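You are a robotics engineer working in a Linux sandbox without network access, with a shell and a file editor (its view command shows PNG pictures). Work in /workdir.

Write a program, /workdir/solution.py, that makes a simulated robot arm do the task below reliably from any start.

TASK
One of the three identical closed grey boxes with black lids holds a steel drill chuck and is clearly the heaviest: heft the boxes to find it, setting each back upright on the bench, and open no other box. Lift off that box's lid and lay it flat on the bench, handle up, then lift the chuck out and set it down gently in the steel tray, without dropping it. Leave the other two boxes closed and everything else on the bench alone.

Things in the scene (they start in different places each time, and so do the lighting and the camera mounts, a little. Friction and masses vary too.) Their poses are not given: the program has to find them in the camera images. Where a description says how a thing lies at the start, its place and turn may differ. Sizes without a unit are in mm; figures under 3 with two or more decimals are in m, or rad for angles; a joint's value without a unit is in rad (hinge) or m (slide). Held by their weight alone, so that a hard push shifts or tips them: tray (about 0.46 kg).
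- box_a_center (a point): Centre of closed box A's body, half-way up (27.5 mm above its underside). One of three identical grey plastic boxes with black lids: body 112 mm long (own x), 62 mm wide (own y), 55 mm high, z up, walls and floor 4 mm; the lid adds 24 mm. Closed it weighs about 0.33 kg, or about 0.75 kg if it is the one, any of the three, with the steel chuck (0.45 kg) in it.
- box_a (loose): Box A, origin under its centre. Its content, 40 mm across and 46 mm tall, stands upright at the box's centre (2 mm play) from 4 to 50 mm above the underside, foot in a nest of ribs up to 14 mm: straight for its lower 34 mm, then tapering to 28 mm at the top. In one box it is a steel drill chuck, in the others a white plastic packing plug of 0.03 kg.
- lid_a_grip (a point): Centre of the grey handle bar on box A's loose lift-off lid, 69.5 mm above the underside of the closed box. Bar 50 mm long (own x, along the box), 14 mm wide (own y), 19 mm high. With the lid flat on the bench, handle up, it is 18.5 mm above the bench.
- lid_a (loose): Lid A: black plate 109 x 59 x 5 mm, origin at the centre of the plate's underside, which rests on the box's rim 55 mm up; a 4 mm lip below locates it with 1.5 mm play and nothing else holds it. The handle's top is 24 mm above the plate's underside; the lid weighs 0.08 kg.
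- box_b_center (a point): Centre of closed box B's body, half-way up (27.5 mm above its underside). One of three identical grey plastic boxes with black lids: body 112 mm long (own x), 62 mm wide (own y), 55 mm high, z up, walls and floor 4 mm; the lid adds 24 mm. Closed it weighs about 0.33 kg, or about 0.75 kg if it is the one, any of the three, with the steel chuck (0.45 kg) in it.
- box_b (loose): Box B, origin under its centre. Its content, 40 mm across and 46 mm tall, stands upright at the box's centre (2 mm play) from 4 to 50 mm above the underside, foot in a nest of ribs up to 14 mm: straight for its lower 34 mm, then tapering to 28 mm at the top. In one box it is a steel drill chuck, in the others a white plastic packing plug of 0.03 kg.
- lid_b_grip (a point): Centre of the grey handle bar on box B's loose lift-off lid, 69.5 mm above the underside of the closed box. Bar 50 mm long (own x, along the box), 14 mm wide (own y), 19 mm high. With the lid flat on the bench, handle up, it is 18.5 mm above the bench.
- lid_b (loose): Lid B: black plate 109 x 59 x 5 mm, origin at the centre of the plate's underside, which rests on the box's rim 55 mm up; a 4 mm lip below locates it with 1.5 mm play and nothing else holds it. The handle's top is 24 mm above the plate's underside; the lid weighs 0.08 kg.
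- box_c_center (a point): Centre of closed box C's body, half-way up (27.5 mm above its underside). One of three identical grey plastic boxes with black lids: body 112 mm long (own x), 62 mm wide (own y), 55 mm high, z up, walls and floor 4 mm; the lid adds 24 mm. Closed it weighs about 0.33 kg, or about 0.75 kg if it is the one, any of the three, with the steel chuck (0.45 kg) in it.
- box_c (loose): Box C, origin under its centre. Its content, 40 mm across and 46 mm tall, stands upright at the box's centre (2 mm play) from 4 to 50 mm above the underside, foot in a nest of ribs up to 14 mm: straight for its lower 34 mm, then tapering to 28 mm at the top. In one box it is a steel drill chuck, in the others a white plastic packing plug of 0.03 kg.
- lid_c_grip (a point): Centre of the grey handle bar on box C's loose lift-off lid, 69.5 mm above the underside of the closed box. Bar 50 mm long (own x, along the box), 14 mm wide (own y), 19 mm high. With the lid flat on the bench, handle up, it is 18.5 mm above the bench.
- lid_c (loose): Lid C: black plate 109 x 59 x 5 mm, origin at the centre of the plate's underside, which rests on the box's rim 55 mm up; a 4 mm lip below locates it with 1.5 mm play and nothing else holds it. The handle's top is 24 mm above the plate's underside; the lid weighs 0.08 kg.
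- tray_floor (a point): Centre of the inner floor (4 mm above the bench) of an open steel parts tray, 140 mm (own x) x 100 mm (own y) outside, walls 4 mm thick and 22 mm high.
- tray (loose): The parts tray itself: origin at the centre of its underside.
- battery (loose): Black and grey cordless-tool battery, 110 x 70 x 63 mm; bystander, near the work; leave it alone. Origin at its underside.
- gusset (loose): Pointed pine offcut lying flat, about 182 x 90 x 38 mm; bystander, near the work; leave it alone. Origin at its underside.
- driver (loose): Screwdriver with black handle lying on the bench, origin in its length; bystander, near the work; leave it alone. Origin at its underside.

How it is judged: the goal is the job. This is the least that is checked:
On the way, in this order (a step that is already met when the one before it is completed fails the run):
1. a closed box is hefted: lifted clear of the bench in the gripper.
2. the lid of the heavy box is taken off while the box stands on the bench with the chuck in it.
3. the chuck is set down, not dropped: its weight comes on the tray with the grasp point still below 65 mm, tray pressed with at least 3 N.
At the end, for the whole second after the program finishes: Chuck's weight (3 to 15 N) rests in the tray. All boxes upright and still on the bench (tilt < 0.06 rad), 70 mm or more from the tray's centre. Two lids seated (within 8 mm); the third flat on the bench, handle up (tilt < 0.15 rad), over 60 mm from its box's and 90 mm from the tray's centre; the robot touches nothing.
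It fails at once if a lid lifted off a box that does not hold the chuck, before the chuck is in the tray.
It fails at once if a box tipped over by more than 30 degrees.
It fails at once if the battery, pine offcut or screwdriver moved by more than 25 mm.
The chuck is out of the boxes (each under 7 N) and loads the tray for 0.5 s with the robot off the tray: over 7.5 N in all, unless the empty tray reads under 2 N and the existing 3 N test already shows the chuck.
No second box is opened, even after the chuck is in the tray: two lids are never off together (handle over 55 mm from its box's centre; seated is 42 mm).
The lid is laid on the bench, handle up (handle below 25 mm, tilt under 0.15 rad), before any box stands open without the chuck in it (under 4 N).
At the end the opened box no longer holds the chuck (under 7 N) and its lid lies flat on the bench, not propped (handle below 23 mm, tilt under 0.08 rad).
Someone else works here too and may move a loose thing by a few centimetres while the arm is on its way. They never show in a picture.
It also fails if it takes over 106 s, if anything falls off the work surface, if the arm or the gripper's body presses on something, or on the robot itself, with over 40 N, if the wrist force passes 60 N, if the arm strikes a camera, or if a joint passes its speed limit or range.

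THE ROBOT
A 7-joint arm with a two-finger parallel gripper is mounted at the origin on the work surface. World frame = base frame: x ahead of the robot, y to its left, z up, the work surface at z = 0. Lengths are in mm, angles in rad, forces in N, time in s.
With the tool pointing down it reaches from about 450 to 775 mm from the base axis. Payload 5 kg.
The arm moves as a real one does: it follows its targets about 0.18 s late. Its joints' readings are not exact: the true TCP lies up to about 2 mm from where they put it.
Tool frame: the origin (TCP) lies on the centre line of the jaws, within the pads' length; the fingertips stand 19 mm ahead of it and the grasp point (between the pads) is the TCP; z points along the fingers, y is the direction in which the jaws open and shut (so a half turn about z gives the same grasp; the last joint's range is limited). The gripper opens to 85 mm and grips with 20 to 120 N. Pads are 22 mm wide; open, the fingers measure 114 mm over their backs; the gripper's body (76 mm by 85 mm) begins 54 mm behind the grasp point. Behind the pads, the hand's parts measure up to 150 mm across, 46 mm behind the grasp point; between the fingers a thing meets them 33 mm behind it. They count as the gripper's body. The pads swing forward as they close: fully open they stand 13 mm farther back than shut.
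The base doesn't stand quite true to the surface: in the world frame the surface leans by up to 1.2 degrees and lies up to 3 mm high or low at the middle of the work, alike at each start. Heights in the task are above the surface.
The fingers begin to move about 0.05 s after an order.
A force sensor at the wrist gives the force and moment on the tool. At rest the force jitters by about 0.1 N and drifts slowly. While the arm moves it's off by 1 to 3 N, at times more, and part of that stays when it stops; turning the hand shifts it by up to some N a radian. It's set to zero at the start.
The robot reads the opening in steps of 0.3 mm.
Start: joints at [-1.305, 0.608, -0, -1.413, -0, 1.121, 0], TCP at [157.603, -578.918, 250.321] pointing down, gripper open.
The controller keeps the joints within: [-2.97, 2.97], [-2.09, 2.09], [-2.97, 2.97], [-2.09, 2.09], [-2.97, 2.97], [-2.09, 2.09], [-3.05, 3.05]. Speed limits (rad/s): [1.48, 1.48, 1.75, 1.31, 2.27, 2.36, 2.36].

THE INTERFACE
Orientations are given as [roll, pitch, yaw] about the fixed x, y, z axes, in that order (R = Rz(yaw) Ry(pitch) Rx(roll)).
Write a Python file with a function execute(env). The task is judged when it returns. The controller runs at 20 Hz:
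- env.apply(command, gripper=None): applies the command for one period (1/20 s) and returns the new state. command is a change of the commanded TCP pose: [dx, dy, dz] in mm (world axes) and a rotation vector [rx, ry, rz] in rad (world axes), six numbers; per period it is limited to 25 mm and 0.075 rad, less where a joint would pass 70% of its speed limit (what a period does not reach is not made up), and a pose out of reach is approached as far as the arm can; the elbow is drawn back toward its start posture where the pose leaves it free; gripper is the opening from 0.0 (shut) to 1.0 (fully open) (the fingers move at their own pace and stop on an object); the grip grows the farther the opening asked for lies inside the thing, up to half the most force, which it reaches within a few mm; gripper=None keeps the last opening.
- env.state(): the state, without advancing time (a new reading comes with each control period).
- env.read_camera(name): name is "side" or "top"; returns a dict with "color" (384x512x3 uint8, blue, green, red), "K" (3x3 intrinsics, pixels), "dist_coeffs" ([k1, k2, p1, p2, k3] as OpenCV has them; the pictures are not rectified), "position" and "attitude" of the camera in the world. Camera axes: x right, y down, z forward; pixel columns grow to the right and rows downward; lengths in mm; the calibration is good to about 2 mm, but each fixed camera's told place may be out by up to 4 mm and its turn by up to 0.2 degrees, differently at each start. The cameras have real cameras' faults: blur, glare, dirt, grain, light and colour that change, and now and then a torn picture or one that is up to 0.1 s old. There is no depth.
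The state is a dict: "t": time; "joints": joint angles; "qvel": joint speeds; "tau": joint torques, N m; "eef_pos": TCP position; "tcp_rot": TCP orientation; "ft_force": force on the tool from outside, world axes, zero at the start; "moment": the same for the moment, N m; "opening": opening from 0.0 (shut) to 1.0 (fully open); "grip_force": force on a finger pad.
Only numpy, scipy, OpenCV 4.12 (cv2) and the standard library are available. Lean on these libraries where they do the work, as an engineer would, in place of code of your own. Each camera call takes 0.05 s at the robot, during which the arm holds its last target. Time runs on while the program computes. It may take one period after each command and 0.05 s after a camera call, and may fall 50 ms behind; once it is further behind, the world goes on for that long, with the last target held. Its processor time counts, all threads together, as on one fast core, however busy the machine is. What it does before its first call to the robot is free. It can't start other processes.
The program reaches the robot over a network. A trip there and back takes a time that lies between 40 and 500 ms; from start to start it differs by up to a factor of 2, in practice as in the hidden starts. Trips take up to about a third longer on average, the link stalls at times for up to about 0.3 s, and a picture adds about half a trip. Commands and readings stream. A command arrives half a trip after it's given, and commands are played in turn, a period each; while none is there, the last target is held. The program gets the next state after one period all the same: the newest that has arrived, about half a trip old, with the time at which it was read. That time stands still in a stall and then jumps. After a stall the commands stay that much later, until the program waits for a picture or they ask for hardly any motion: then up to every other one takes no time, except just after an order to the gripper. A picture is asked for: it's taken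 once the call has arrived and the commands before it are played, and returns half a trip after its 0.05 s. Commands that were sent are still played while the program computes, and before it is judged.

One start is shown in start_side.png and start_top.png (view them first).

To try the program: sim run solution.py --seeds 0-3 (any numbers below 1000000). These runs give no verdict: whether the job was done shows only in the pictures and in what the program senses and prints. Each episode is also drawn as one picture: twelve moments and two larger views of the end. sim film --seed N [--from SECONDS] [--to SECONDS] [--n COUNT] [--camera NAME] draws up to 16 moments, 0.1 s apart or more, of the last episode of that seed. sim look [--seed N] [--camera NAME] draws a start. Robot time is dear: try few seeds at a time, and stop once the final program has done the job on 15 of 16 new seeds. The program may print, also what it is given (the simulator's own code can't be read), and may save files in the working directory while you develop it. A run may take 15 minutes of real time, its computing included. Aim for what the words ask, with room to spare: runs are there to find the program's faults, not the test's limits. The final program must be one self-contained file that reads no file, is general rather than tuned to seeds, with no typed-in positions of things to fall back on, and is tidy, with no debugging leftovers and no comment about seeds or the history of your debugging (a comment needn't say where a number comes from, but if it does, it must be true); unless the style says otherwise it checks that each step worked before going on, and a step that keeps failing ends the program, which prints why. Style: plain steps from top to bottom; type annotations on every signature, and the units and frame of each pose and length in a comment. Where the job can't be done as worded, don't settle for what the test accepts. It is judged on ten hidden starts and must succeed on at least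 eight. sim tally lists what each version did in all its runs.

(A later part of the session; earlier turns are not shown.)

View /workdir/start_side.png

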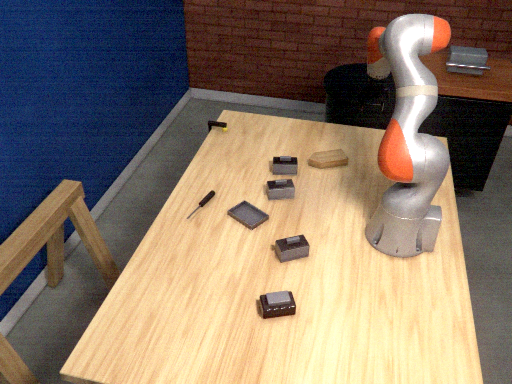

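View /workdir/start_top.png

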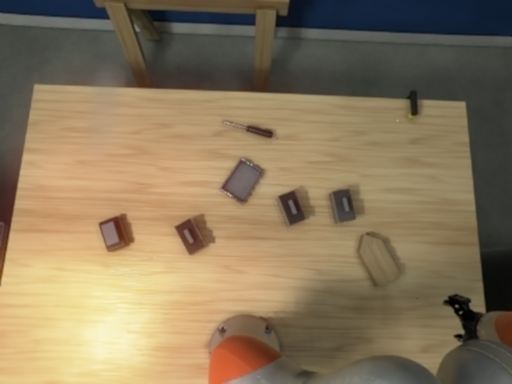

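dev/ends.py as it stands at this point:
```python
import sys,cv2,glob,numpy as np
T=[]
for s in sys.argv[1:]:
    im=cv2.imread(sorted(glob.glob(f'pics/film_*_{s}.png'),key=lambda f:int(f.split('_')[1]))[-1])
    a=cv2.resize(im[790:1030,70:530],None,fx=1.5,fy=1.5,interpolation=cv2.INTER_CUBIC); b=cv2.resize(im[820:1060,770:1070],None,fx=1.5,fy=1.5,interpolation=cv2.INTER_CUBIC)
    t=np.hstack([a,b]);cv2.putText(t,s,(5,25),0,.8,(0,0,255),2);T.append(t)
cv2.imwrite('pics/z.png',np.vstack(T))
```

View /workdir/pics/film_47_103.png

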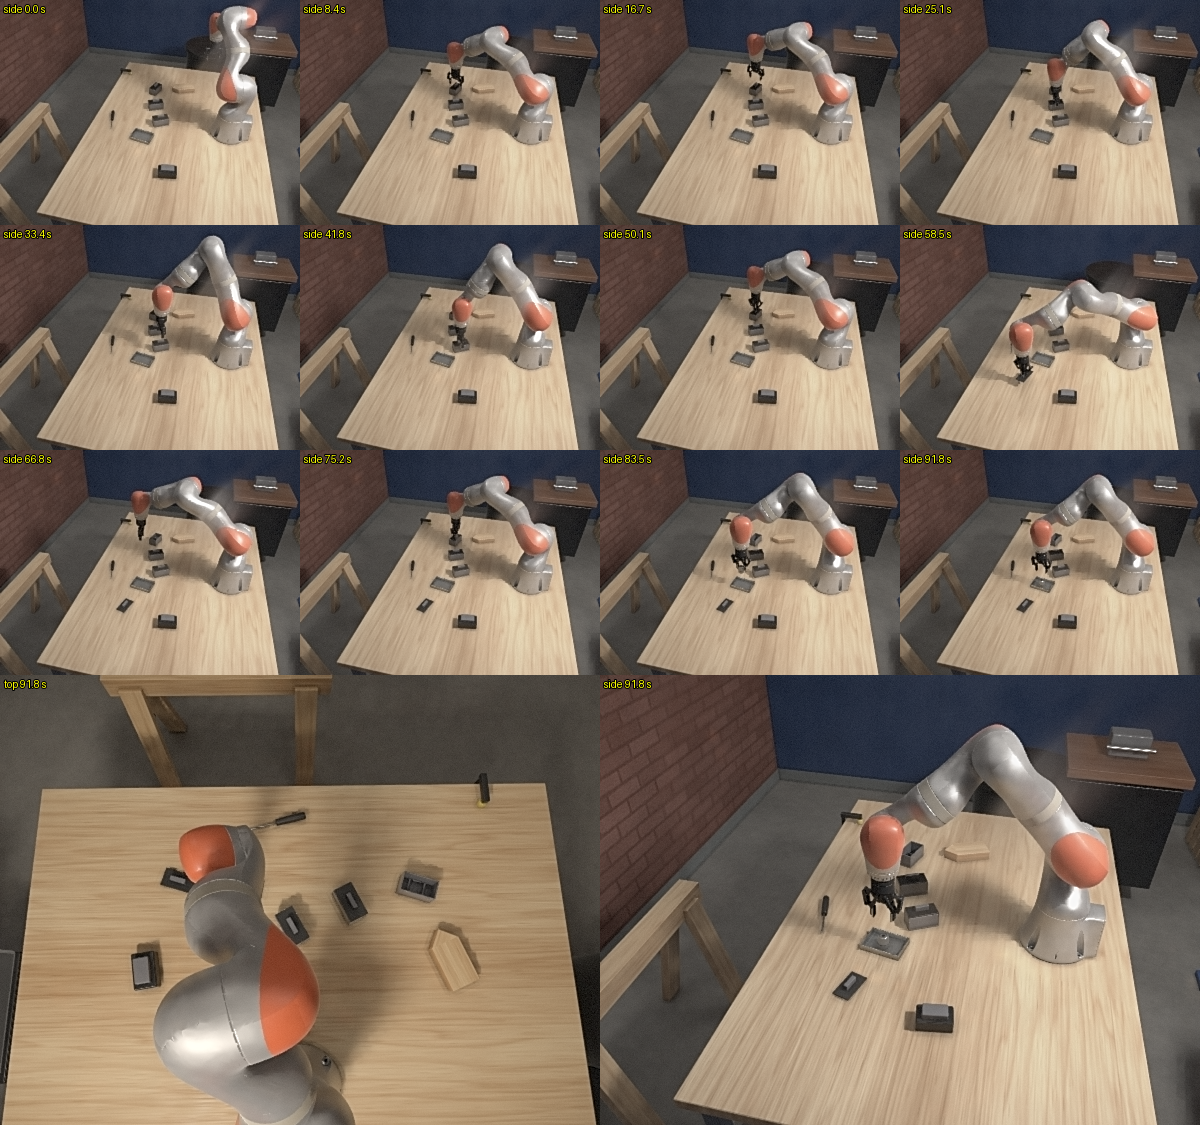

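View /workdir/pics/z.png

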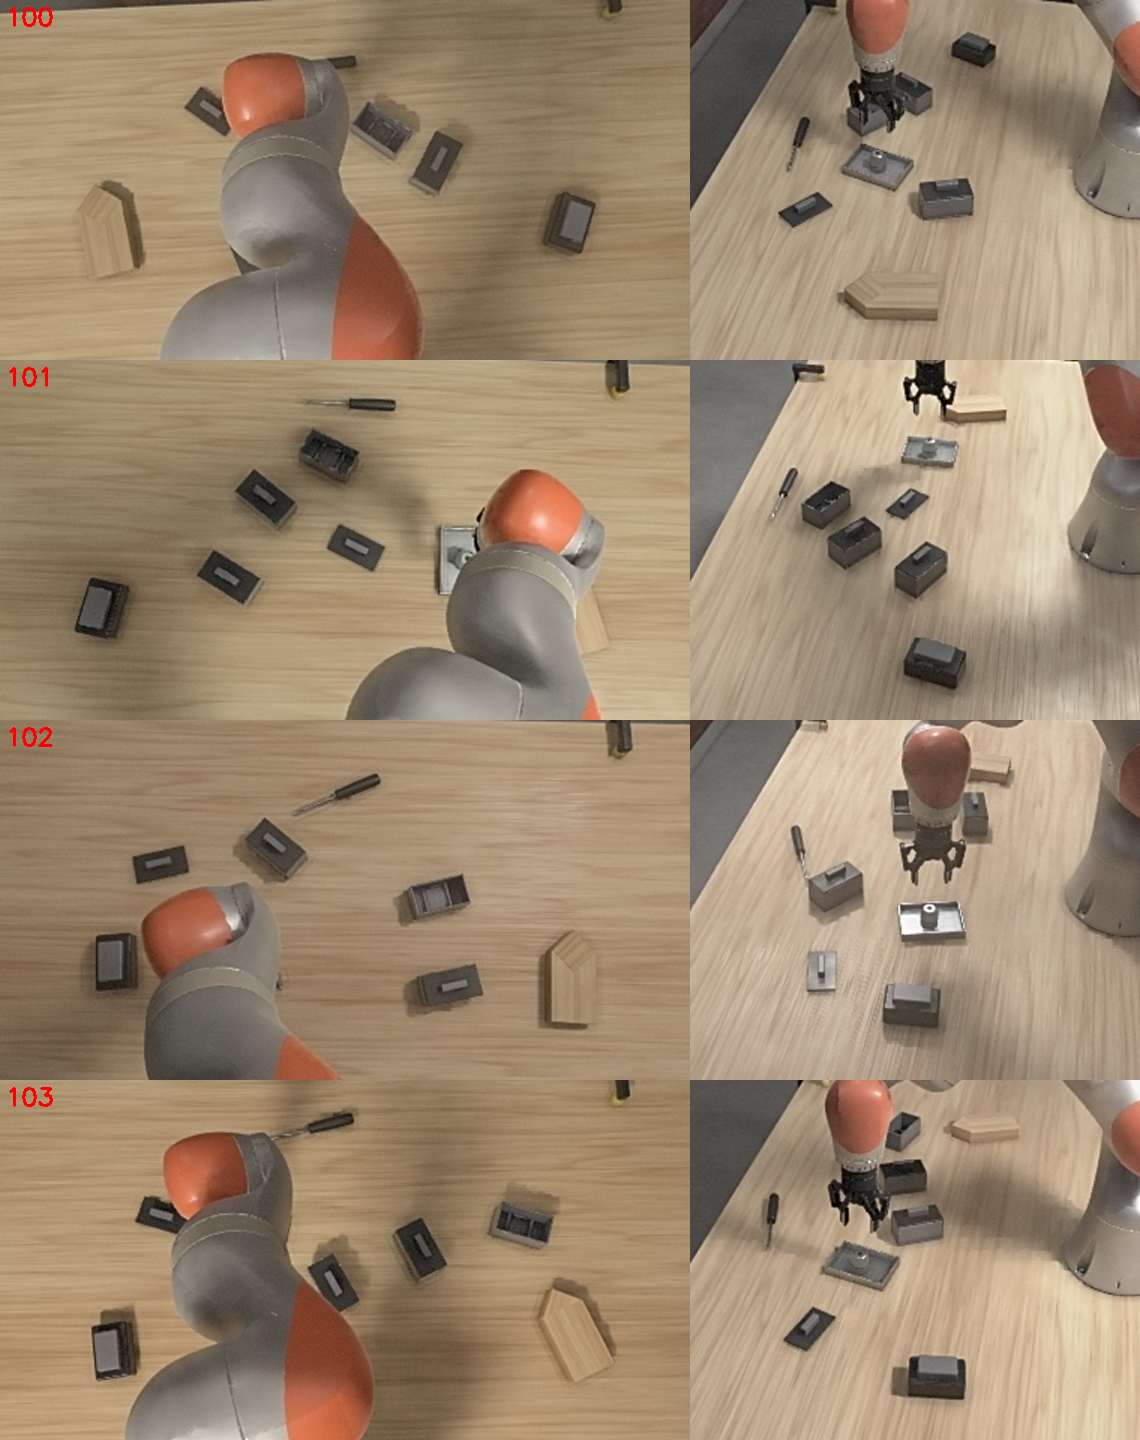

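```bash
cd /workdir; sim run solution.py --seeds 104-109 | grep -v drawn; python3 dev/ends.py 104 105 106 107 108 109
```

View /workdir/pics/z.png

```text
seed 104: ran (82.48 s, 4.59 s of it while the program computed)
  peaks (forces smoothed over 0.04 s; joint_speed as a share of its limit): {'wrist_N': 12.47, 'joint_speed': 0.48}
  printed:
    box weights (N): [3.7 3.5 8.1]
    done: the chuck is in the tray
seed 105: ran (82.82 s, 4.62 s of it while the program computed)
  peaks (forces smoothed over 0.04 s; joint_speed as a share of its limit): {'wrist_N': 12.33, 'joint_speed': 0.42}; upsets: ['tray was moved 29 mm at 67.9 s']
  printed:
    box weights (N): [3.4 8.4 3.9]
    following a thing that has moved by 28 mm
    done: the chuck is in the tray
seed 106: ran (83.32 s, 4.23 s of it while the program computed)
  peaks (forces smoothed over 0.04 s; joint_speed as a share of its limit): {'wrist_N': 13.75, 'joint_speed': 0.42}
  printed:
    box weights (N): [7.5 3.  3.7]
    done: the chuck is in the tray
seed 107: ran (81.39 s, 4.16 s of it while the program computed)
  peaks (forces smoothed over 0.04 s; joint_speed as a share of its limit): {'wrist_N': 14.99, 'joint_speed': 0.47}
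  printed:
    box weights (N): [7.9 3.8 3.8]
    done: the chuck is in the tray
seed 108: ran (84.19 s, 4.34 s of it while the program computed)
  peaks (forces smoothed over 0.04 s; joint_speed as a share of its limit): {'wrist_N': 12.76, 'joint_speed': 0.43}; upsets: ['tray was moved 27 mm at 31.7 s']
  printed:
    box weights (N): [2.9 3.4 7.3]
    following a thing that has moved by 26 mm
    done: the chuck is in the tray
seed 109: ran (76.79 s, 4.2 s of it while the program computed)
  peaks (forces smoothed over 0.04 s; joint_speed as a share of its limit): {'wrist_N': 12.6, 'joint_speed': 0.43}
  printed:
    box weights (N): [3.9 7.7 3.6]
    done: the chuck is in the tray
6 run
```

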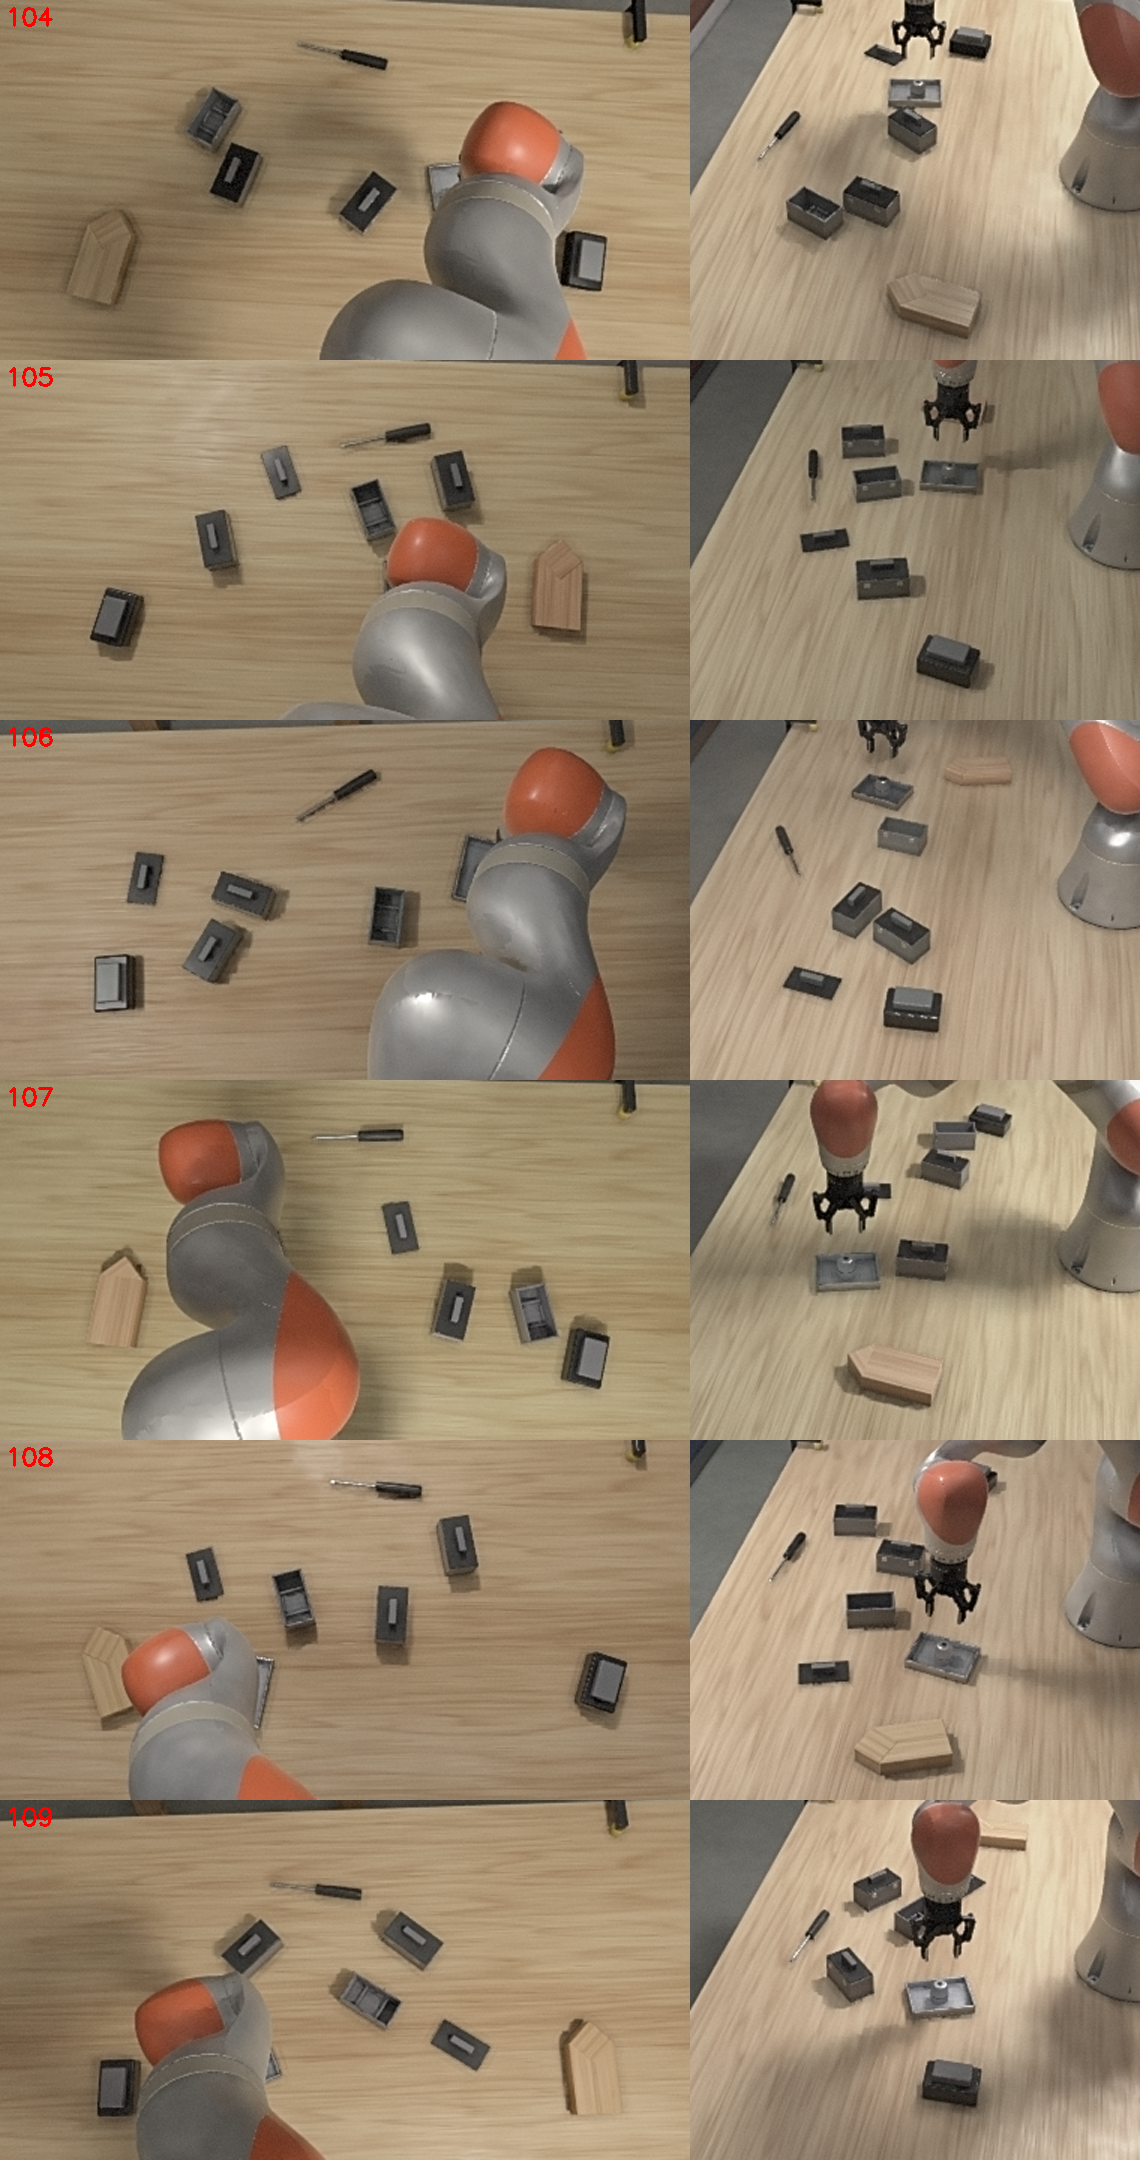

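```bash
cd /workdir; sim run solution.py --seeds 110-115 | grep -v drawn; python3 dev/ends.py 110 111 112 113 114 115; sim tally; sed -n '90,$p' solution.py
```

View /workdir/pics/z.png

```text
seed 110: ran (84.27 s, 4.41 s of it while the program computed)
  peaks (forces smoothed over 0.04 s; joint_speed as a share of its limit): {'wrist_N': 15.31, 'joint_speed': 0.42}
  printed:
    box weights (N): [6.9 3.9 3.3]
    done: the chuck is in the tray
seed 111: ran (80.48 s, 4.31 s of it while the program computed)
  peaks (forces smoothed over 0.04 s; joint_speed as a share of its limit): {'wrist_N': 16.01, 'joint_speed': 0.42}
  printed:
    box weights (N): [3.9 3.5 7.6]
    done: the chuck is in the tray
seed 112: ran (78.18 s, 4.26 s of it while the program computed)
  peaks (forces smoothed over 0.04 s; joint_speed as a share of its limit): {'wrist_N': 13.57, 'joint_speed': 0.47}
  printed:
    box weights (N): [3.6 7.4 4. ]
    done: the chuck is in the tray
seed 113: ran (75.13 s, 3.93 s of it while the program computed)
  peaks (forces smoothed over 0.04 s; joint_speed as a share of its limit): {'wrist_N': 13.26, 'joint_speed': 0.45}
  printed:
    box weights (N): [3.5 7.9 3.4]
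    done: the chuck is in the tray
seed 114: ran (77.46 s, 3.86 s of it while the program computed)
  peaks (forces smoothed over 0.04 s; joint_speed as a share of its limit): {'wrist_N': 12.2, 'joint_speed': 0.43}
  printed:
    box weights (N): [3.5 7.2 3.6]
    done: the chuck is in the tray
seed 115: ran (75.77 s, 3.81 s of it while the program computed)
  peaks (forces smoothed over 0.04 s; joint_speed as a share of its limit): {'wrist_N': 13.07, 'joint_speed': 0.42}
  printed:
    box weights (N): [7.9 4.2 3.6]
    done: the chuck is in the tray
6 run
version 1, dev/grab.py: 12 runs, on seeds 0-11; peak wrist force 0 N, highest fall 0 mm
version 2, dev/probe.py: 1 runs, on seeds 1; peak wrist force 54 N, highest fall 0 mm
version 3, dev/grab.py: 24 runs, on seeds 12-35; peak wrist force 0 N, highest fall 0 mm
version 4, dev/logged.py: 2 runs, on seeds 0-1; peak wrist force 25 N, highest fall 0 mm
version 5, dev/logged.py: 4 runs, on seeds 2-5; peak wrist force 15 N, highest fall 0 mm
version 6, solution.py as it stands: 16 runs, on seeds 100-115; peak wrist force 16 N, highest fall 0 mm
    return distance(a, b) < tolerance and abs(pose_change(a, b)[2]) * 50 < tolerance


# ---------------------------------------------------------------------------- shapes

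# Rough looks against the wood: (log brightness, log blueness).
BLACK, WALL, GREY, STEEL = (-1.1, 0.4), (-1.05, 0.1), (-0.7, 0.4), (-0.25, 0.45)
Patch = tuple[list[Array], tuple[float, float]]  # quads of one colour, and their look


class Shape:
    """Flat quads in a thing's own frame (mm, origin under its centre), drawn in order."""

    def __init__(self, *patches: Patch) -> None:
        self.quads = np.array([quad for quads, _ in patches for quad in quads])
        self.normals = np.cross(self.quads[:, 1] - self.quads[:, 0], self.quads[:, 2] - self.quads[:, 1])
        self.labels = np.array([i + 1 for i, (quads, _) in enumerate(patches) for _ in quads])
        self.looks = np.float32([(0.0, 0.0)] + [look for _, look in patches])  # label 0 is the bench


def plate(length: float, width: float, z: float) -> list[Array]:
    """A level rectangle (mm), facing up."""
    return [np.array([[sx * length / 2, sy * width / 2, z] for sx, sy in ((1, 1), (-1, 1), (-1, -1), (1, -1))])]


def band(first: list[Array], second: list[Array]) -> list[Array]:
    """The four quads that join two plates."""
    a, b = first[0], second[0]
    return [np.array([a[i - 1], a[i], b[i], b[i - 1]]) for i in range(4)]


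def walls(length: float, width: float, z_from: float, z_to: float) -> list[Array]:
    """Four upright walls (mm): facing out if given bottom to top, else facing in."""
    return band(plate(length, width, z_from), plate(length, width, z_to))


def separately(quads: list[Array], look: tuple[float, float]) -> list[Patch]:
    """One patch per quad, as each catches the light differently."""
    return [([quad], look) for quad in quads]


def vessel(length: float, width: float, height: float, floor: tuple[float, float], *content: Patch) -> Shape:
    """An open container (outside sizes, mm) with walls and floor of 4 mm."""
    return Shape(
        (plate(length - 8, width - 8, 4), floor),
        *separately(walls(length - 8, width - 8, height, 4), GREY),
        *content,
        (band(plate(length, width, height), plate(length - 8, width - 8, height)), GREY),
        *separately(walls(length, width, 0, height), WALL),
    )


CLOSED_BOX = Shape(
    *separately(walls(112, 62, 0, 55), WALL),
    (plate(112, 62, 55), GREY),
    (walls(109, 59, 55, 60) + plate(109, 59, 60), BLACK),
    (walls(50, 14, 60, 79), BLACK),
    (plate(50, 14, 79), GREY),
)
LOOSE_LID = Shape((plate(109, 59, 9), BLACK), (walls(50, 14, 9, 28) + plate(50, 14, 28), GREY))
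OPEN_BOX = vessel(112, 62, 55, GREY, (walls(32, 32, 4, 50) + plate(32, 32, 50), GREY))
TRAY = vessel(140, 100, 22, STEEL)
BATTERY = Shape(
    (walls(110, 70, 0, 43), (BLACK[0], WALL[1])),
    (plate(110, 70, 43), BLACK),
    (walls(74, 47, 43, 63), GREY),
    (plate(74, 47, 63), GREY),
)


def hand_outline(opening: float, height: float, reach: float) -> Shape:
    """Blocks around the hand, its TCP at a height (mm), and a load reaching below the TCP (mm)."""
    finger = np.array(walls(28, 20, height - 20, height + 25))
    side = np.array([0.0, opening / 2 + 8, 0.0])
    quads = [*(finger + side), *(finger - side)]
    quads += walls(44, opening + 65, height + 20, height + 70) + walls(90, 100, height + 50, height + 250)
    if reach:
        quads += walls(44, 44, height - reach, height + 20)
    return Shape((quads, BLACK))


# ---------------------------------------------------------------------------- vision

Faces = tuple[Array, Array]  # visible quads (pixels) and their labels
BY_BRIGHTNESS, BY_COLOUR = np.float32([1.0, 1.0]), np.float32([0.3, 1.0])  # weights on a look's two parts


def draw(faces: Faces, corner: Array, size: Array, zoom: int) -> Array:
    """Label image of the window with the given corner and size (pixels), zoom times finer."""
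    canvas = np.zeros((size[1] * zoom, size[0] * zoom), np.uint8)
    sixteenths = np.round(((faces[0] - corner + 0.5) * zoom - 0.5) * 16).astype(np.int32)
    for quad, label in zip(sixteenths, faces[1]):
        cv2.fillConvexPoly(canvas, quad, int(label), cv2.LINE_8, 4)
    return canvas


def window(faces: Faces, margin: int) -> tuple[Array, Array]:
    """Corner and size (pixels) of a window around the faces."""
    points = faces[0].reshape(-1, 2)
    corner = np.floor(points.min(0)).astype(int) - margin
    return corner, np.ceil(points.max(0)).astype(int) + margin + 1 - corner


def crop(image: Array, corner: Array, size: Array) -> Array:
    """A window of the image, zero where it leaves the image."""
    shift = np.float32([[1, 0, -corner[0]], [0, 1, -corner[1]]])
    return cv2.warpAffine(image, shift, size.tolist(), flags=cv2.INTER_NEAREST)


def correlate(scene: Array, visible: Array, template: Array) -> Array:
    """Normalised correlation of a template over a scene, counting visible pixels only."""
    if visible.all():
        return cv2.matchTemplate(scene, template, cv2.TM_CCOEFF_NORMED)

    def total(image: Array, kernel: Array) -> Array:
        return cv2.matchTemplate(np.float32(image * visible), np.float32(kernel), cv2.TM_CCORR)

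    ones = np.ones(template.shape[:2])
    count = total(1.0, ones) + 1.0
    product, scene_spread, template_spread = 0.0, 1e-3, 1e-3
    for seen, drawn in zip(cv2.split(scene), cv2.split(template)):
        seen_sum, drawn_sum = total(seen, ones), total(1.0, drawn)
        product += total(seen, drawn) - seen_sum * drawn_sum / count
        scene_spread += total(seen**2, ones) - seen_sum**2 / count
        template_spread += total(1.0, drawn**2) - drawn_sum**2 / count
    return product / np.sqrt(np.abs(scene_spread * template_spread)) * (count > 0.4 * ones.size)


class View:
    """One camera's picture (the median of several, if given) and its calibration."""

    def __init__(self, name: str, shots: list[dict[str, Any]]) -> None:
        shot = shots[0]
        self.K, self.distortion, self.position = shot["K"], shot["dist_coeffs"], shot["position"]
        self.rotation = Rotation.from_euler("xyz", shot["attitude"]).as_matrix()
        self.blur = 0.7 if name == "top" else 0.5  # pixels
        # From above, lids glare and shadows look like lids, so colour counts for more there.
        self.emphasis = BY_COLOUR if name == "top" else BY_BRIGHTNESS
        image = np.median([s["color"] for s in shots], axis=0).astype(np.float32)
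        wood = cv2.medianBlur(image.astype(np.uint8), 61).astype(np.float32)
        ratio = np.log((cv2.GaussianBlur(image, (0, 0), 0.7) + 12) / (wood + 12))
        self.contrast = np.dstack([ratio.mean(2), ratio[..., 0] - ratio[..., 2]])
        scaled = image / (wood + 12)
        self.colour = np.dstack([scaled.mean(2), 1.5 * (scaled[..., 0] - scaled[..., 2])])
        self.visible = np.ones(image.shape[:2], np.uint8)

    def project(self, points: Array) -> Array:
        """Pixels of world points (mm)."""
        local = (points.reshape(-1, 3) - self.position) @ self.rotation
        pixels = cv2.projectPoints(local, np.zeros(3), np.zeros(3), self.K, self.distortion)[0]
        return pixels.reshape(*points.shape[:-1], 2)

    def back_project(self, pixel: Array, height: float) -> Array:
        """World x, y (mm) at which a pixel's ray is at a height (mm) above the bench."""
        flat = cv2.undistortPoints(np.array([[pixel]], float), self.K, self.distortion)[0, 0]
        ray = self.rotation @ np.append(flat, 1.0)
        depth = (bench_z(self.position) + height - self.position[2]) / (ray[2] - BENCH_SLOPE @ ray[:2])
        return (self.position + depth * ray)[:2]

    def faces(self, shape: Shape, pose: Array) -> Faces:
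        """The shape's quads that face the camera when it stands at the pose."""
        cos, sin = np.cos(pose[2]), np.sin(pose[2])
        turn = BENCH_TILT @ np.array([[cos, -sin, 0], [sin, cos, 0], [0, 0, 1]])
        quads = shape.quads @ turn.T + [pose[0], pose[1], bench_z(pose)]
        facing = np.sum(shape.normals @ turn.T * (self.position - quads[:, 0]), axis=1) > 0
        return self.project(quads[facing]), shape.labels[facing]

    def ignore(self, others: list[tuple[Shape, Array]]) -> None:
        """Leave out of later fits the pixels that these shapes cover at their poses."""
        covered = np.zeros_like(self.visible)
        for shape, pose in others:
            covered |= draw(self.faces(shape, pose), np.zeros(2), np.array(covered.shape[::-1]), 1)
        self.visible = np.uint8(cv2.dilate(covered, np.ones((3, 3), np.uint8)) == 0)

    def search(self, shape: Shape, centre: Array, reach: int, yaws: Array, emphasis: Array) -> tuple[Array, float]:
        """Best rough pose within reach (pixels) of a world x, y (mm), and its correlation."""
        height = shape.quads[..., 2].max() / 2
        pixel = self.project(np.array([[centre[0], centre[1], bench_z(centre) + height]]))[0]
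        matches = []
        for yaw in yaws:
            faces = self.faces(shape, np.append(centre[:2], yaw))
            corner, size = window(faces, 4)
            looks = cv2.GaussianBlur((shape.looks * emphasis)[draw(faces, corner, size, 1)], (0, 0), 1.0)
            area = (corner - reach, size + 2 * reach)
            scores = correlate(crop(self.contrast, *area) * emphasis, crop(self.visible, *area), looks)
            _, score, _, offset = cv2.minMaxLoc(scores)
            matches.append((score, offset, yaw))
        score, offset, yaw = max(matches)
        return np.append(self.back_project(pixel + offset - reach, height), yaw), score

    def refine(self, shape: Shape, pose: Array) -> tuple[Array, float]:
        """Fit the pose to the picture; also returns the share of the picture's variance explained.

        Each patch's colour is free, and so is the bench's in twelve sectors around the
        thing, which takes up shadows.
        """
        zoom, count, unit = 4, len(shape.looks), np.array([1.0, 1.0, 0.02])  # unit: mm, mm, rad
        faces = self.faces(shape, pose)
        corner, size = window(faces, 6)
        gap = cv2.distanceTransform(np.uint8(draw(faces, corner, size, 1) == 0), cv2.DIST_L2, 3)
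        used = (gap <= 4) & (crop(self.visible, corner, size) > 0)
        if used.sum() < 150:
            return pose, 0.0
        seen = crop(self.colour, corner, size)[used]
        rows, columns = np.nonzero(used)
        bearing = np.arctan2(rows / size[1] - 0.5, columns / size[0] - 0.5) * 6 / np.pi
        sectors = np.maximum(0, 1 - np.abs((bearing[:, None] - np.arange(12) + 6) % 12 - 6))
        bins = (np.arange(size[1] * zoom)[:, None] // zoom * size[0] + np.arange(size[0] * zoom) // zoom) * count

        def residual(step: Array) -> Array:
            labels = draw(self.faces(shape, pose + step * unit), corner, size, zoom)
            cover = np.bincount((bins + labels).ravel(), minlength=size.prod() * count) / zoom**2
            cover = cv2.GaussianBlur(np.float32(cover).reshape(size[1], size[0], count), (0, 0), self.blur)[used]
            basis = np.hstack([cover[:, 1:], cover[:, :1] * sectors])
            colours = np.linalg.solve(basis.T @ basis + 1e-3 * np.eye(basis.shape[1]), basis.T @ seen)
            return (basis @ colours - seen).ravel()

        def jacobian(step: Array) -> Array:
            return np.stack([(residual(step + e) - residual(step - e)) / 2 for e in np.eye(3)], axis=1)

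        variance = seen.var(0).mean() + 1e-6
        fit = least_squares(
            residual, np.zeros(3), jacobian, loss="soft_l1", f_scale=0.25 * variance**0.5,
            x_scale=5.0, ftol=1e-3, max_nfev=8,
        )
        return pose + fit.x * unit, float(1 - np.mean(fit.fun**2) / variance)

    def likeness(self, shape: Shape, pose: Array, fit: float) -> float:
        """A fit's quality plus a bonus for the colours being the shape's own."""
        return fit + 0.3 * self.search(shape, pose, 1, pose[2:], self.emphasis)[1]

    def locate(self, shape: Shape, guess: Array, reach: int) -> tuple[Array, float]:
        """Best fit, and its quality, within about reach (pixels) and 0.5 rad of a guessed pose."""
        yaws = guess[2] + np.linspace(-0.5, 0.5, 7)
        # Seen obliquely, rim and foot edges can be mistaken for each other: start from either side.
        nudge = np.append(8 * (guess[:2] - self.position[:2]) / distance(guess, self.position), 0.0)
        starts = [guess]
        for emphasis in (BY_BRIGHTNESS, BY_COLOUR):
            found, _ = self.search(shape, guess, reach, yaws, emphasis)
            starts += [found + nudge, found - nudge] if distance(found, guess) < MAX_SHIFT else []
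        fits = [self.refine(shape, start) for start in starts]
        pose, _ = max(fits, key=lambda fit: self.likeness(shape, *fit))
        return self.refine(shape, pose)


@dataclass(eq=False)
class Thing:
    """Something on the bench."""

    shape: Shape
< truncated lines 288-351 >
...sfit_side)
    return True


def free_spot(top: View, things: list[Thing], near: Array) -> Array:
    """World x, y (mm) of bare bench within reach, well clear of everything and close to near."""
    smooth = cv2.GaussianBlur(top.contrast, (0, 0), 0.8)
    slopes = np.hypot(cv2.Sobel(smooth, -1, 1, 0), cv2.Sobel(smooth, -1, 0, 1)) / 8
    cell = 5.0  # mm
    x, y = np.meshgrid(np.arange(100, 950, cell), np.arange(-750, 750, cell), indexing="ij")
    pixels = top.project(np.dstack([x, y, BENCH_SLOPE[0] * x + BENCH_SLOPE[1] * y + BENCH_OFFSET]))
    edges = cv2.remap(slopes, np.float32(pixels), None, cv2.INTER_LINEAR)
    # Whatever has edges well above the wood's grain is in the way, known or not.
    busy = np.any(edges > np.maximum(3.5 * np.percentile(edges, 70, axis=(0, 1)), 0.02), axis=2)
    busy = cv2.morphologyEx(np.uint8(busy), cv2.MORPH_OPEN, np.ones((2, 2), np.uint8)) > 0
    to_known = np.min([np.hypot(x - thing.pose[0], y - thing.pose[1]) for thing in things], axis=0)
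    to_edge = cv2.distanceTransform(np.uint8(~busy), cv2.DIST_L2, 5) * cell
    # The pine offcut may show only its shaded edge, so unknown edges get a wider berth.
    to_unknown = cv2.distanceTransform(np.uint8(~(busy & (to_known > 110))), cv2.DIST_L2, 5) * cell
    room = np.min([to_edge, to_known - 65, to_unknown - 60], axis=0)
    reachable = (np.hypot(x, y) > 470) & (np.hypot(x, y) < 740) & (np.abs(y) < x)
    merit = np.minimum(room, 135) - 0.04 * np.hypot(x - near[0], y - near[1])
    best = np.unravel_index(np.argmax(np.where(reachable, merit, -np.inf)), x.shape)
    if room[best] < 65:
        raise StepFailed("there is no free place for the lid")
    return np.array([x[best], y[best]])


# ---------------------------------------------------------------------------- arm


def elbow_angle(radius: float, height: float) -> float:
    """Bend of the elbow (rad) with the tool down, at a radius and height (mm)."""
    upper_arm, forearm, shoulder_z, wrist_to_tcp = 420.0, 400.0, 360.0, 280.0
    span = np.hypot(radius, height + wrist_to_tcp - shoulder_z)
    return float(np.arccos(np.clip((span**2 - upper_arm**2 - forearm**2) / (2 * upper_arm * forearm), -1, 1)))


def tool_attitude(yaw: float) -> Rotation:
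    """The tool pointing square at the bench, jaws moving across the yaw (rad) direction."""
    return Rotation.from_matrix(BENCH_TILT) * Rotation.from_euler("xyz", [np.pi, 0.0, yaw])


class Arm:
    """Moves the tool, pointing down, and keeps track of what was commanded."""

    def __init__(self, env: Any) -> None:
        self.env = env
        self.state = env.state()
        self.opening = FULL_OPENING  # mm, commanded
        self.load_reach = 0.0  # mm that a held thing hangs below the TCP
        self.yaw = float(self.state["tcp_rot"][2])  # rad, commanded
        self.adopt_reading()

    def adopt_reading(self) -> None:
        """Take the resting arm's measured pose as the commanded one."""
        self.position = np.array(self.state["eef_pos"])
        self.attitude = Rotation.from_euler("xyz", self.state["tcp_rot"])

    @property
    def height(self) -> float:
        """Commanded height (mm) of the TCP above the bench."""
        return float(self.position[2] - bench_z(self.position))

    @property
    def pose(self) -> Array:
        """Commanded [x, y, yaw] of the TCP."""
        return np.append(self.position[:2], self.yaw)

    def command(self, position: Array, attitude: Rotation) -> None:
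        """Command a world TCP position (mm) and attitude for one period."""
        change = np.append(position - self.position, (attitude * self.attitude.inv()).as_rotvec())
        self.state = self.env.apply(change, self.opening / FULL_OPENING)
        self.position, self.attitude = position, attitude
        if np.linalg.norm(self.state["ft_force"]) > 45:
            raise StepFailed("the hand ran into something")

    def hold(self, seconds: float) -> float:
        """Stay put; returns the mean upward force (N) on the tool meanwhile."""
        readings = []
        for _ in range(round(seconds / PERIOD)):
            self.command(self.position, self.attitude)
            readings.append(self.state["ft_force"][2])
        return float(np.mean(readings))

    def glide(self, pose: Array, height: float) -> None:
        """Command a smooth arc about the base to a pose, at a height (mm), without waiting for it."""
        start = np.array([np.hypot(*self.position[:2]), np.arctan2(*self.position[1::-1]), self.height, self.yaw])
        bearing = np.arctan2(pose[1], pose[0])
        twist = self.yaw - start[1]  # the last joint's angle, sign apart
        twist += wrap_half_turn(pose[2] - bearing - twist)
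        if abs(twist) > 2.7:
            twist -= np.pi * np.sign(twist)
        end = np.array([np.hypot(*pose[:2]), bearing, height, bearing + twist])
        radial, swing, rise, turn = end - start
        bend = elbow_angle(end[0], end[2]) - elbow_angle(start[0], start[2])
        seconds = 0.3 + 1.5 * max(
            abs(swing) / 0.85, abs(bend) / 0.65, abs(turn) / 1.3, abs(turn - swing) / 1.4, np.hypot(radial, rise) / 180
        )
        for share in np.linspace(0, 1, int(seconds / PERIOD) + 2)[1:]:
            radius, bearing, level, self.yaw = start + (end - start) * share**2 * (3 - 2 * share)
            xy = radius * np.array([np.cos(bearing), np.sin(bearing)])
            self.command(np.append(xy, bench_z(xy) + level), tool_attitude(self.yaw))

    def arrived(self) -> bool:
        """Wait for the arm to catch up with its commands; False if it stops short."""
        for _ in range(30):
            turn = (self.attitude * Rotation.from_euler("xyz", self.state["tcp_rot"]).inv()).magnitude()
            if np.linalg.norm(self.state["eef_pos"] - self.position) < 0.7 and turn < 0.005:
                return True
            self.hold(PERIOD)
        return False

    def move(self, pose: Array, height: float) -> None:
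        """Go to a pose, at a height (mm), and check that the arm got there."""
        for _ in range(ATTEMPTS):
            self.glide(pose, height)
            if self.arrived():
                return
            self.adopt_reading()
        raise StepFailed(f"the arm cannot reach x, y = {pose[:2].round()} mm")

    def travel(self, pose: Array, height: float) -> None:
        """Rise, cross to a pose and come down there to a height (mm)."""
        if self.height < TRAVEL_HEIGHT - 1:
            self.glide(self.pose, TRAVEL_HEIGHT)
        if not same_place(pose, self.pose, 1.0):
            self.glide(pose, TRAVEL_HEIGHT)
        self.move(pose, height)

    def open(self, width: float) -> None:
        """Open the jaws to a width (mm)."""
        self.opening, self.load_reach = width, 0.0
        for _ in range(40):
            self.hold(PERIOD)
            if abs(self.state["opening"] * FULL_OPENING - width) < 2:
                return
        raise StepFailed("the jaws do not open")

    def grips(self, width: float) -> bool:
        """Whether the jaws are pressing on something of about this width (mm)."""
        return self.state["grip_force"] > 10 and abs(self.state["opening"] * FULL_OPENING - width) < 5

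    def close_on(self, width: float) -> bool:
        """Close gently on a thing of a width (mm); False if it is not there."""
        while self.opening > width + 3:
            self.opening = max(self.opening - 3.0, width + 3)
            self.hold(PERIOD)
        # The pads swing forward as they squeeze; rising a little spares the bench that push.
        while self.opening > width - 7:
            self.opening -= 0.8
            self.command(self.position + [0.0, 0.0, 0.12], self.attitude)
        for _ in range(20):
            self.hold(PERIOD)
            if self.grips(width):
                return True
        return False

    def set_down(self, height: float, doubt: float, weight: float) -> None:
        """Lower a load of a weight (N) until it rests, expected at a TCP height give or take a doubt (mm)."""
        self.move(self.pose, height + doubt)
        self.hold(0.15)
        hanging = self.hold(0.2)
        for _ in range(round(10 / PERIOD)):
            rests = self.state["ft_force"][2] - hanging > weight + 0.7
            # Commanding only just past where the arm is bounds the force, however slow the link.
            lead = 0.0 if rests else 0.3  # mm
            self.command(np.append(self.position[:2], self.state["eef_pos"][2] - lead), self.attitude)
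            if rests:
                return
        raise StepFailed("the load found nothing to rest on")


# ---------------------------------------------------------------------------- steps


def survey(arm: Arm) -> tuple[list[Thing], Thing, Thing, View]:
    """Find the boxes, the tray and the battery; also returns the top view."""
    for _ in range(ATTEMPTS):
        shots = [(arm.env.read_camera("top"), arm.env.read_camera("side")) for _ in range(3)]
        top, side = View("top", [s[0] for s in shots]), View("side", [s[1] for s in shots])
        boxes, tray, battery = find_things(top, side)
        if merge_views(boxes, tray):
            return boxes, tray, battery, top
    raise StepFailed("the cameras do not show three boxes and a tray")


def sight(arm: Arm, thing: Thing, things: list[Thing]) -> tuple[Array, float]:
    """The thing's pose according to a new side picture, and the fit's quality."""
    side = View("side", [arm.env.read_camera("side")])
    hand = hand_outline(arm.state["opening"] * FULL_OPENING, arm.height, arm.load_reach)
    others = [(other.shape, other.side_pose) for other in things if other is not thing]
    side.ignore(others + [(hand, arm.pose + thing.side_error)])
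    return side.locate(thing.shape, thing.side_pose, 18)


def steady_sight(arm: Arm, thing: Thing, things: list[Thing]) -> Array:
    """The thing's pose according to two side pictures that agree, so that a torn one cannot mislead."""
    previous, _ = sight(arm, thing, things)
    for _ in range(2 * ATTEMPTS):
        pose, fit = sight(arm, thing, things)
        if same_place(pose, previous, 3.0) and fit > MIN_QUALITY:
            return previous + pose_change(pose, previous) / 2
        previous = pose
    raise StepFailed("the side camera has lost sight of what the hand is going for")


def approach(arm: Arm, thing: Thing, things: list[Thing], turn: float, tolerance: float) -> None:
    """Hover over a thing, turned (rad) from it, following it if it has shifted past a tolerance (mm)."""
    for _ in range(ATTEMPTS):
        arm.travel(thing.pose + [0, 0, turn], CHECK_HEIGHT)
        pose, fit = sight(arm, thing, things)
        if same_place(pose, thing.side_pose, tolerance) and fit > MIN_QUALITY:
            return
        arm.move(arm.pose, CLEAR_VIEW_HEIGHT)
        pose = steady_sight(arm, thing, things)
        if same_place(pose, thing.side_pose, tolerance):
            arm.move(arm.pose, CHECK_HEIGHT)
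            return
        print(f"following a thing that has moved by {distance(pose, thing.side_pose):.0f} mm")
        thing.pose, thing.side_pose = thing.pose + pose_change(pose, thing.side_pose), pose
    raise StepFailed("what the hand is going for will not hold still")


def pick(arm: Arm, thing: Thing, things: list[Thing], grip: Grip) -> float:
    """Grip at a thing's centre and lift; returns the weight (N) that came up."""
    for _ in range(ATTEMPTS):
        arm.opening = grip.opening
        approach(arm, thing, things, grip.turn, 4.0)
        arm.move(arm.pose, grip.height)
        arm.hold(0.1)
        empty = arm.hold(0.3)
        if arm.close_on(grip.width):
            arm.move(arm.pose, grip.height + grip.lift)
            arm.hold(0.25)
            weight = empty - arm.hold(0.4)
            check_held(arm, grip)
            return weight
        arm.open(grip.opening)
    raise StepFailed(f"the jaws did not find the {grip.name}")


def check_held(arm: Arm, grip: Grip) -> None:
    """Stop if the jaws have lost their load."""
    if not arm.grips(grip.width):
        raise StepFailed(f"the {grip.name} slipped from the jaws")


def heft(arm: Arm, box: Thing, things: list[Thing]) -> float:
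    """Lift a closed box by its body and stand it back; returns its weight (N)."""
    weight = pick(arm, box, things, BOX_GRIP)
    if weight < 1.5:
        raise StepFailed("a box did not come up with the hand")
    arm.set_down(BOX_GRIP.height + SQUEEZE_RISE, 1.0, weight)
    arm.open(BOX_GRIP.opening)
    arm.move(arm.pose, TRAVEL_HEIGHT)

    # The jaws have squared and centred the box, so it now stands where the hand was,
    # unless it has moved by more than they can have pushed it.
    pose = steady_sight(arm, box, things)
    shift = pose_change(pose, box.side_pose)
    box.pose, box.side_pose = arm.pose + (shift if np.linalg.norm(shift[:2]) > 14 else 0.0), pose
    return weight


def take_off_lid(arm: Arm, box: Thing, things: list[Thing], top: View) -> Thing:
    """Lift the lid off a box and lay it on a free part of the bench, handle up; returns the lid."""
    spot = free_spot(top, things, box.pose)
    if pick(arm, box, things, LID_GRIP) > LID_WEIGHT + 3:
        raise StepFailed("the lid is stuck")
    box.shape = OPEN_BOX
    arm.travel(np.append(spot, arm.yaw), CHECK_HEIGHT)
    check_held(arm, LID_GRIP)
    arm.set_down(LID_GRIP.height + SQUEEZE_RISE - LID_SEAT, 2.0, LID_WEIGHT)
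    arm.open(LID_GRIP.opening)
    return Thing(LOOSE_LID, arm.pose, arm.pose + box.side_error)


def move_chuck(arm: Arm, box: Thing, tray: Thing, things: list[Thing]) -> None:
    """Lift the chuck out of the open box and stand it in the middle of the tray."""
    weight = pick(arm, box, things, CHUCK_GRIP)
    if not 0.5 * CHUCK_WEIGHT < weight < 1.7 * CHUCK_WEIGHT:
        raise StepFailed(f"what came out of the box weighs {weight:.1f} N, which is not the chuck")
    arm.load_reach = CHUCK_GRIP.height
    approach(arm, tray, things, CHUCK_GRIP.turn, 8.0)
    check_held(arm, CHUCK_GRIP)
    arm.set_down(CHUCK_GRIP.height + SQUEEZE_RISE, 2.0, weight)  # the tray's floor is as thick as the box's
    arm.open(CHUCK_GRIP.opening)
    arm.move(arm.pose, TRAVEL_HEIGHT)


def execute(env: Any) -> None:
    """Do the job, or print why it could not be done."""
    cv2.setNumThreads(1)
    arm = Arm(env)
    try:
        boxes, tray, battery, top = survey(arm)
        things = boxes + [tray, battery]

        boxes.sort(key=lambda box: np.arctan2(box.pose[1], box.pose[0]))
        weights = [heft(arm, box, things) for box in boxes]
        print("box weights (N):", np.round(weights, 1))
        _, second, heaviest = np.argsort(weights)
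        if weights[heaviest] - weights[second] < 0.4 * CHUCK_WEIGHT:
            raise StepFailed("no box is clearly the heaviest")

        lid = take_off_lid(arm, boxes[heaviest], things, top)
        move_chuck(arm, boxes[heaviest], tray, things + [lid])
        print("done: the chuck is in the tray")
    except StepFailed as failure:
        print("stopped:", failure)
```

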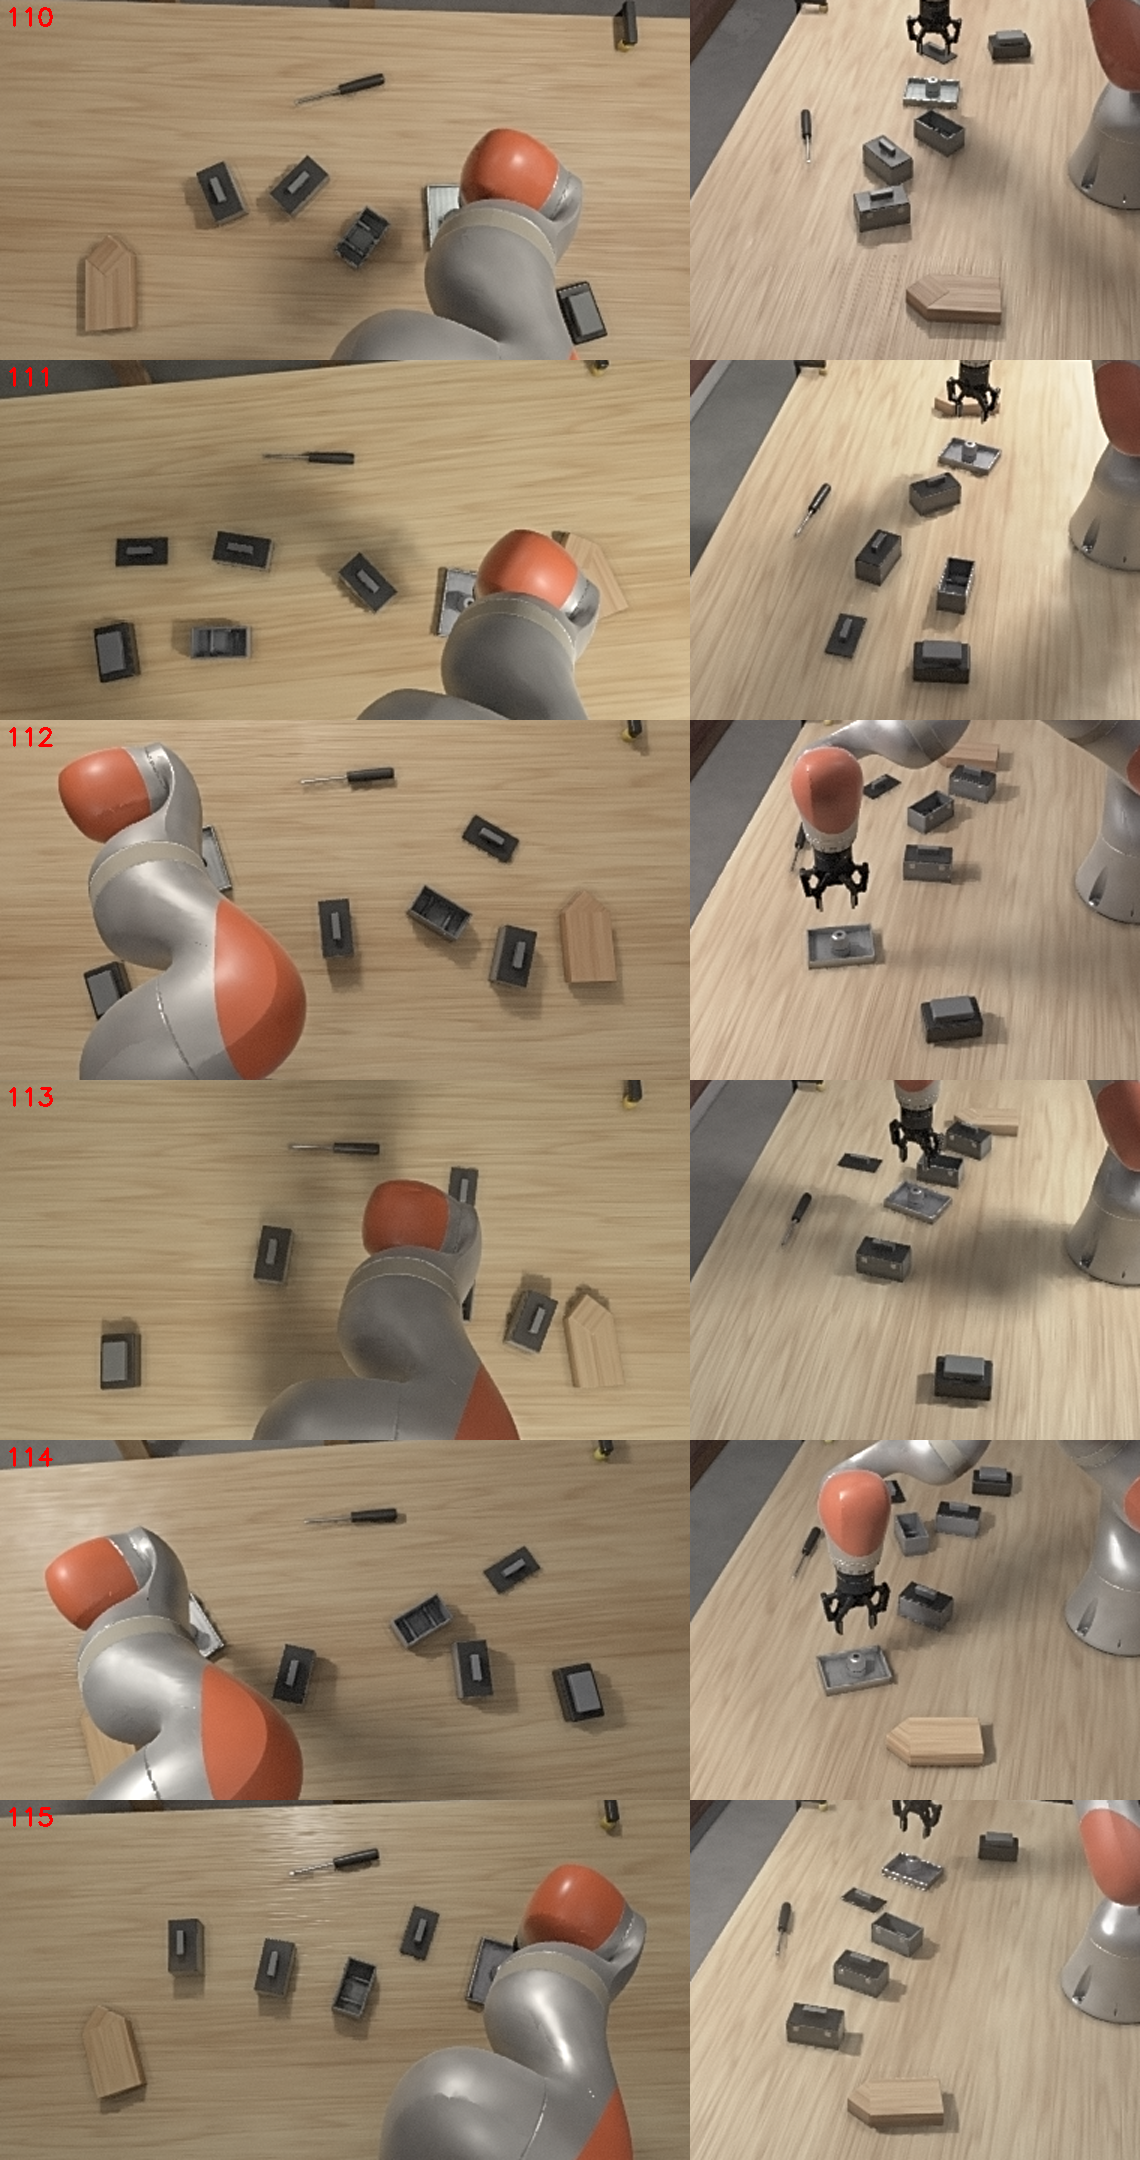

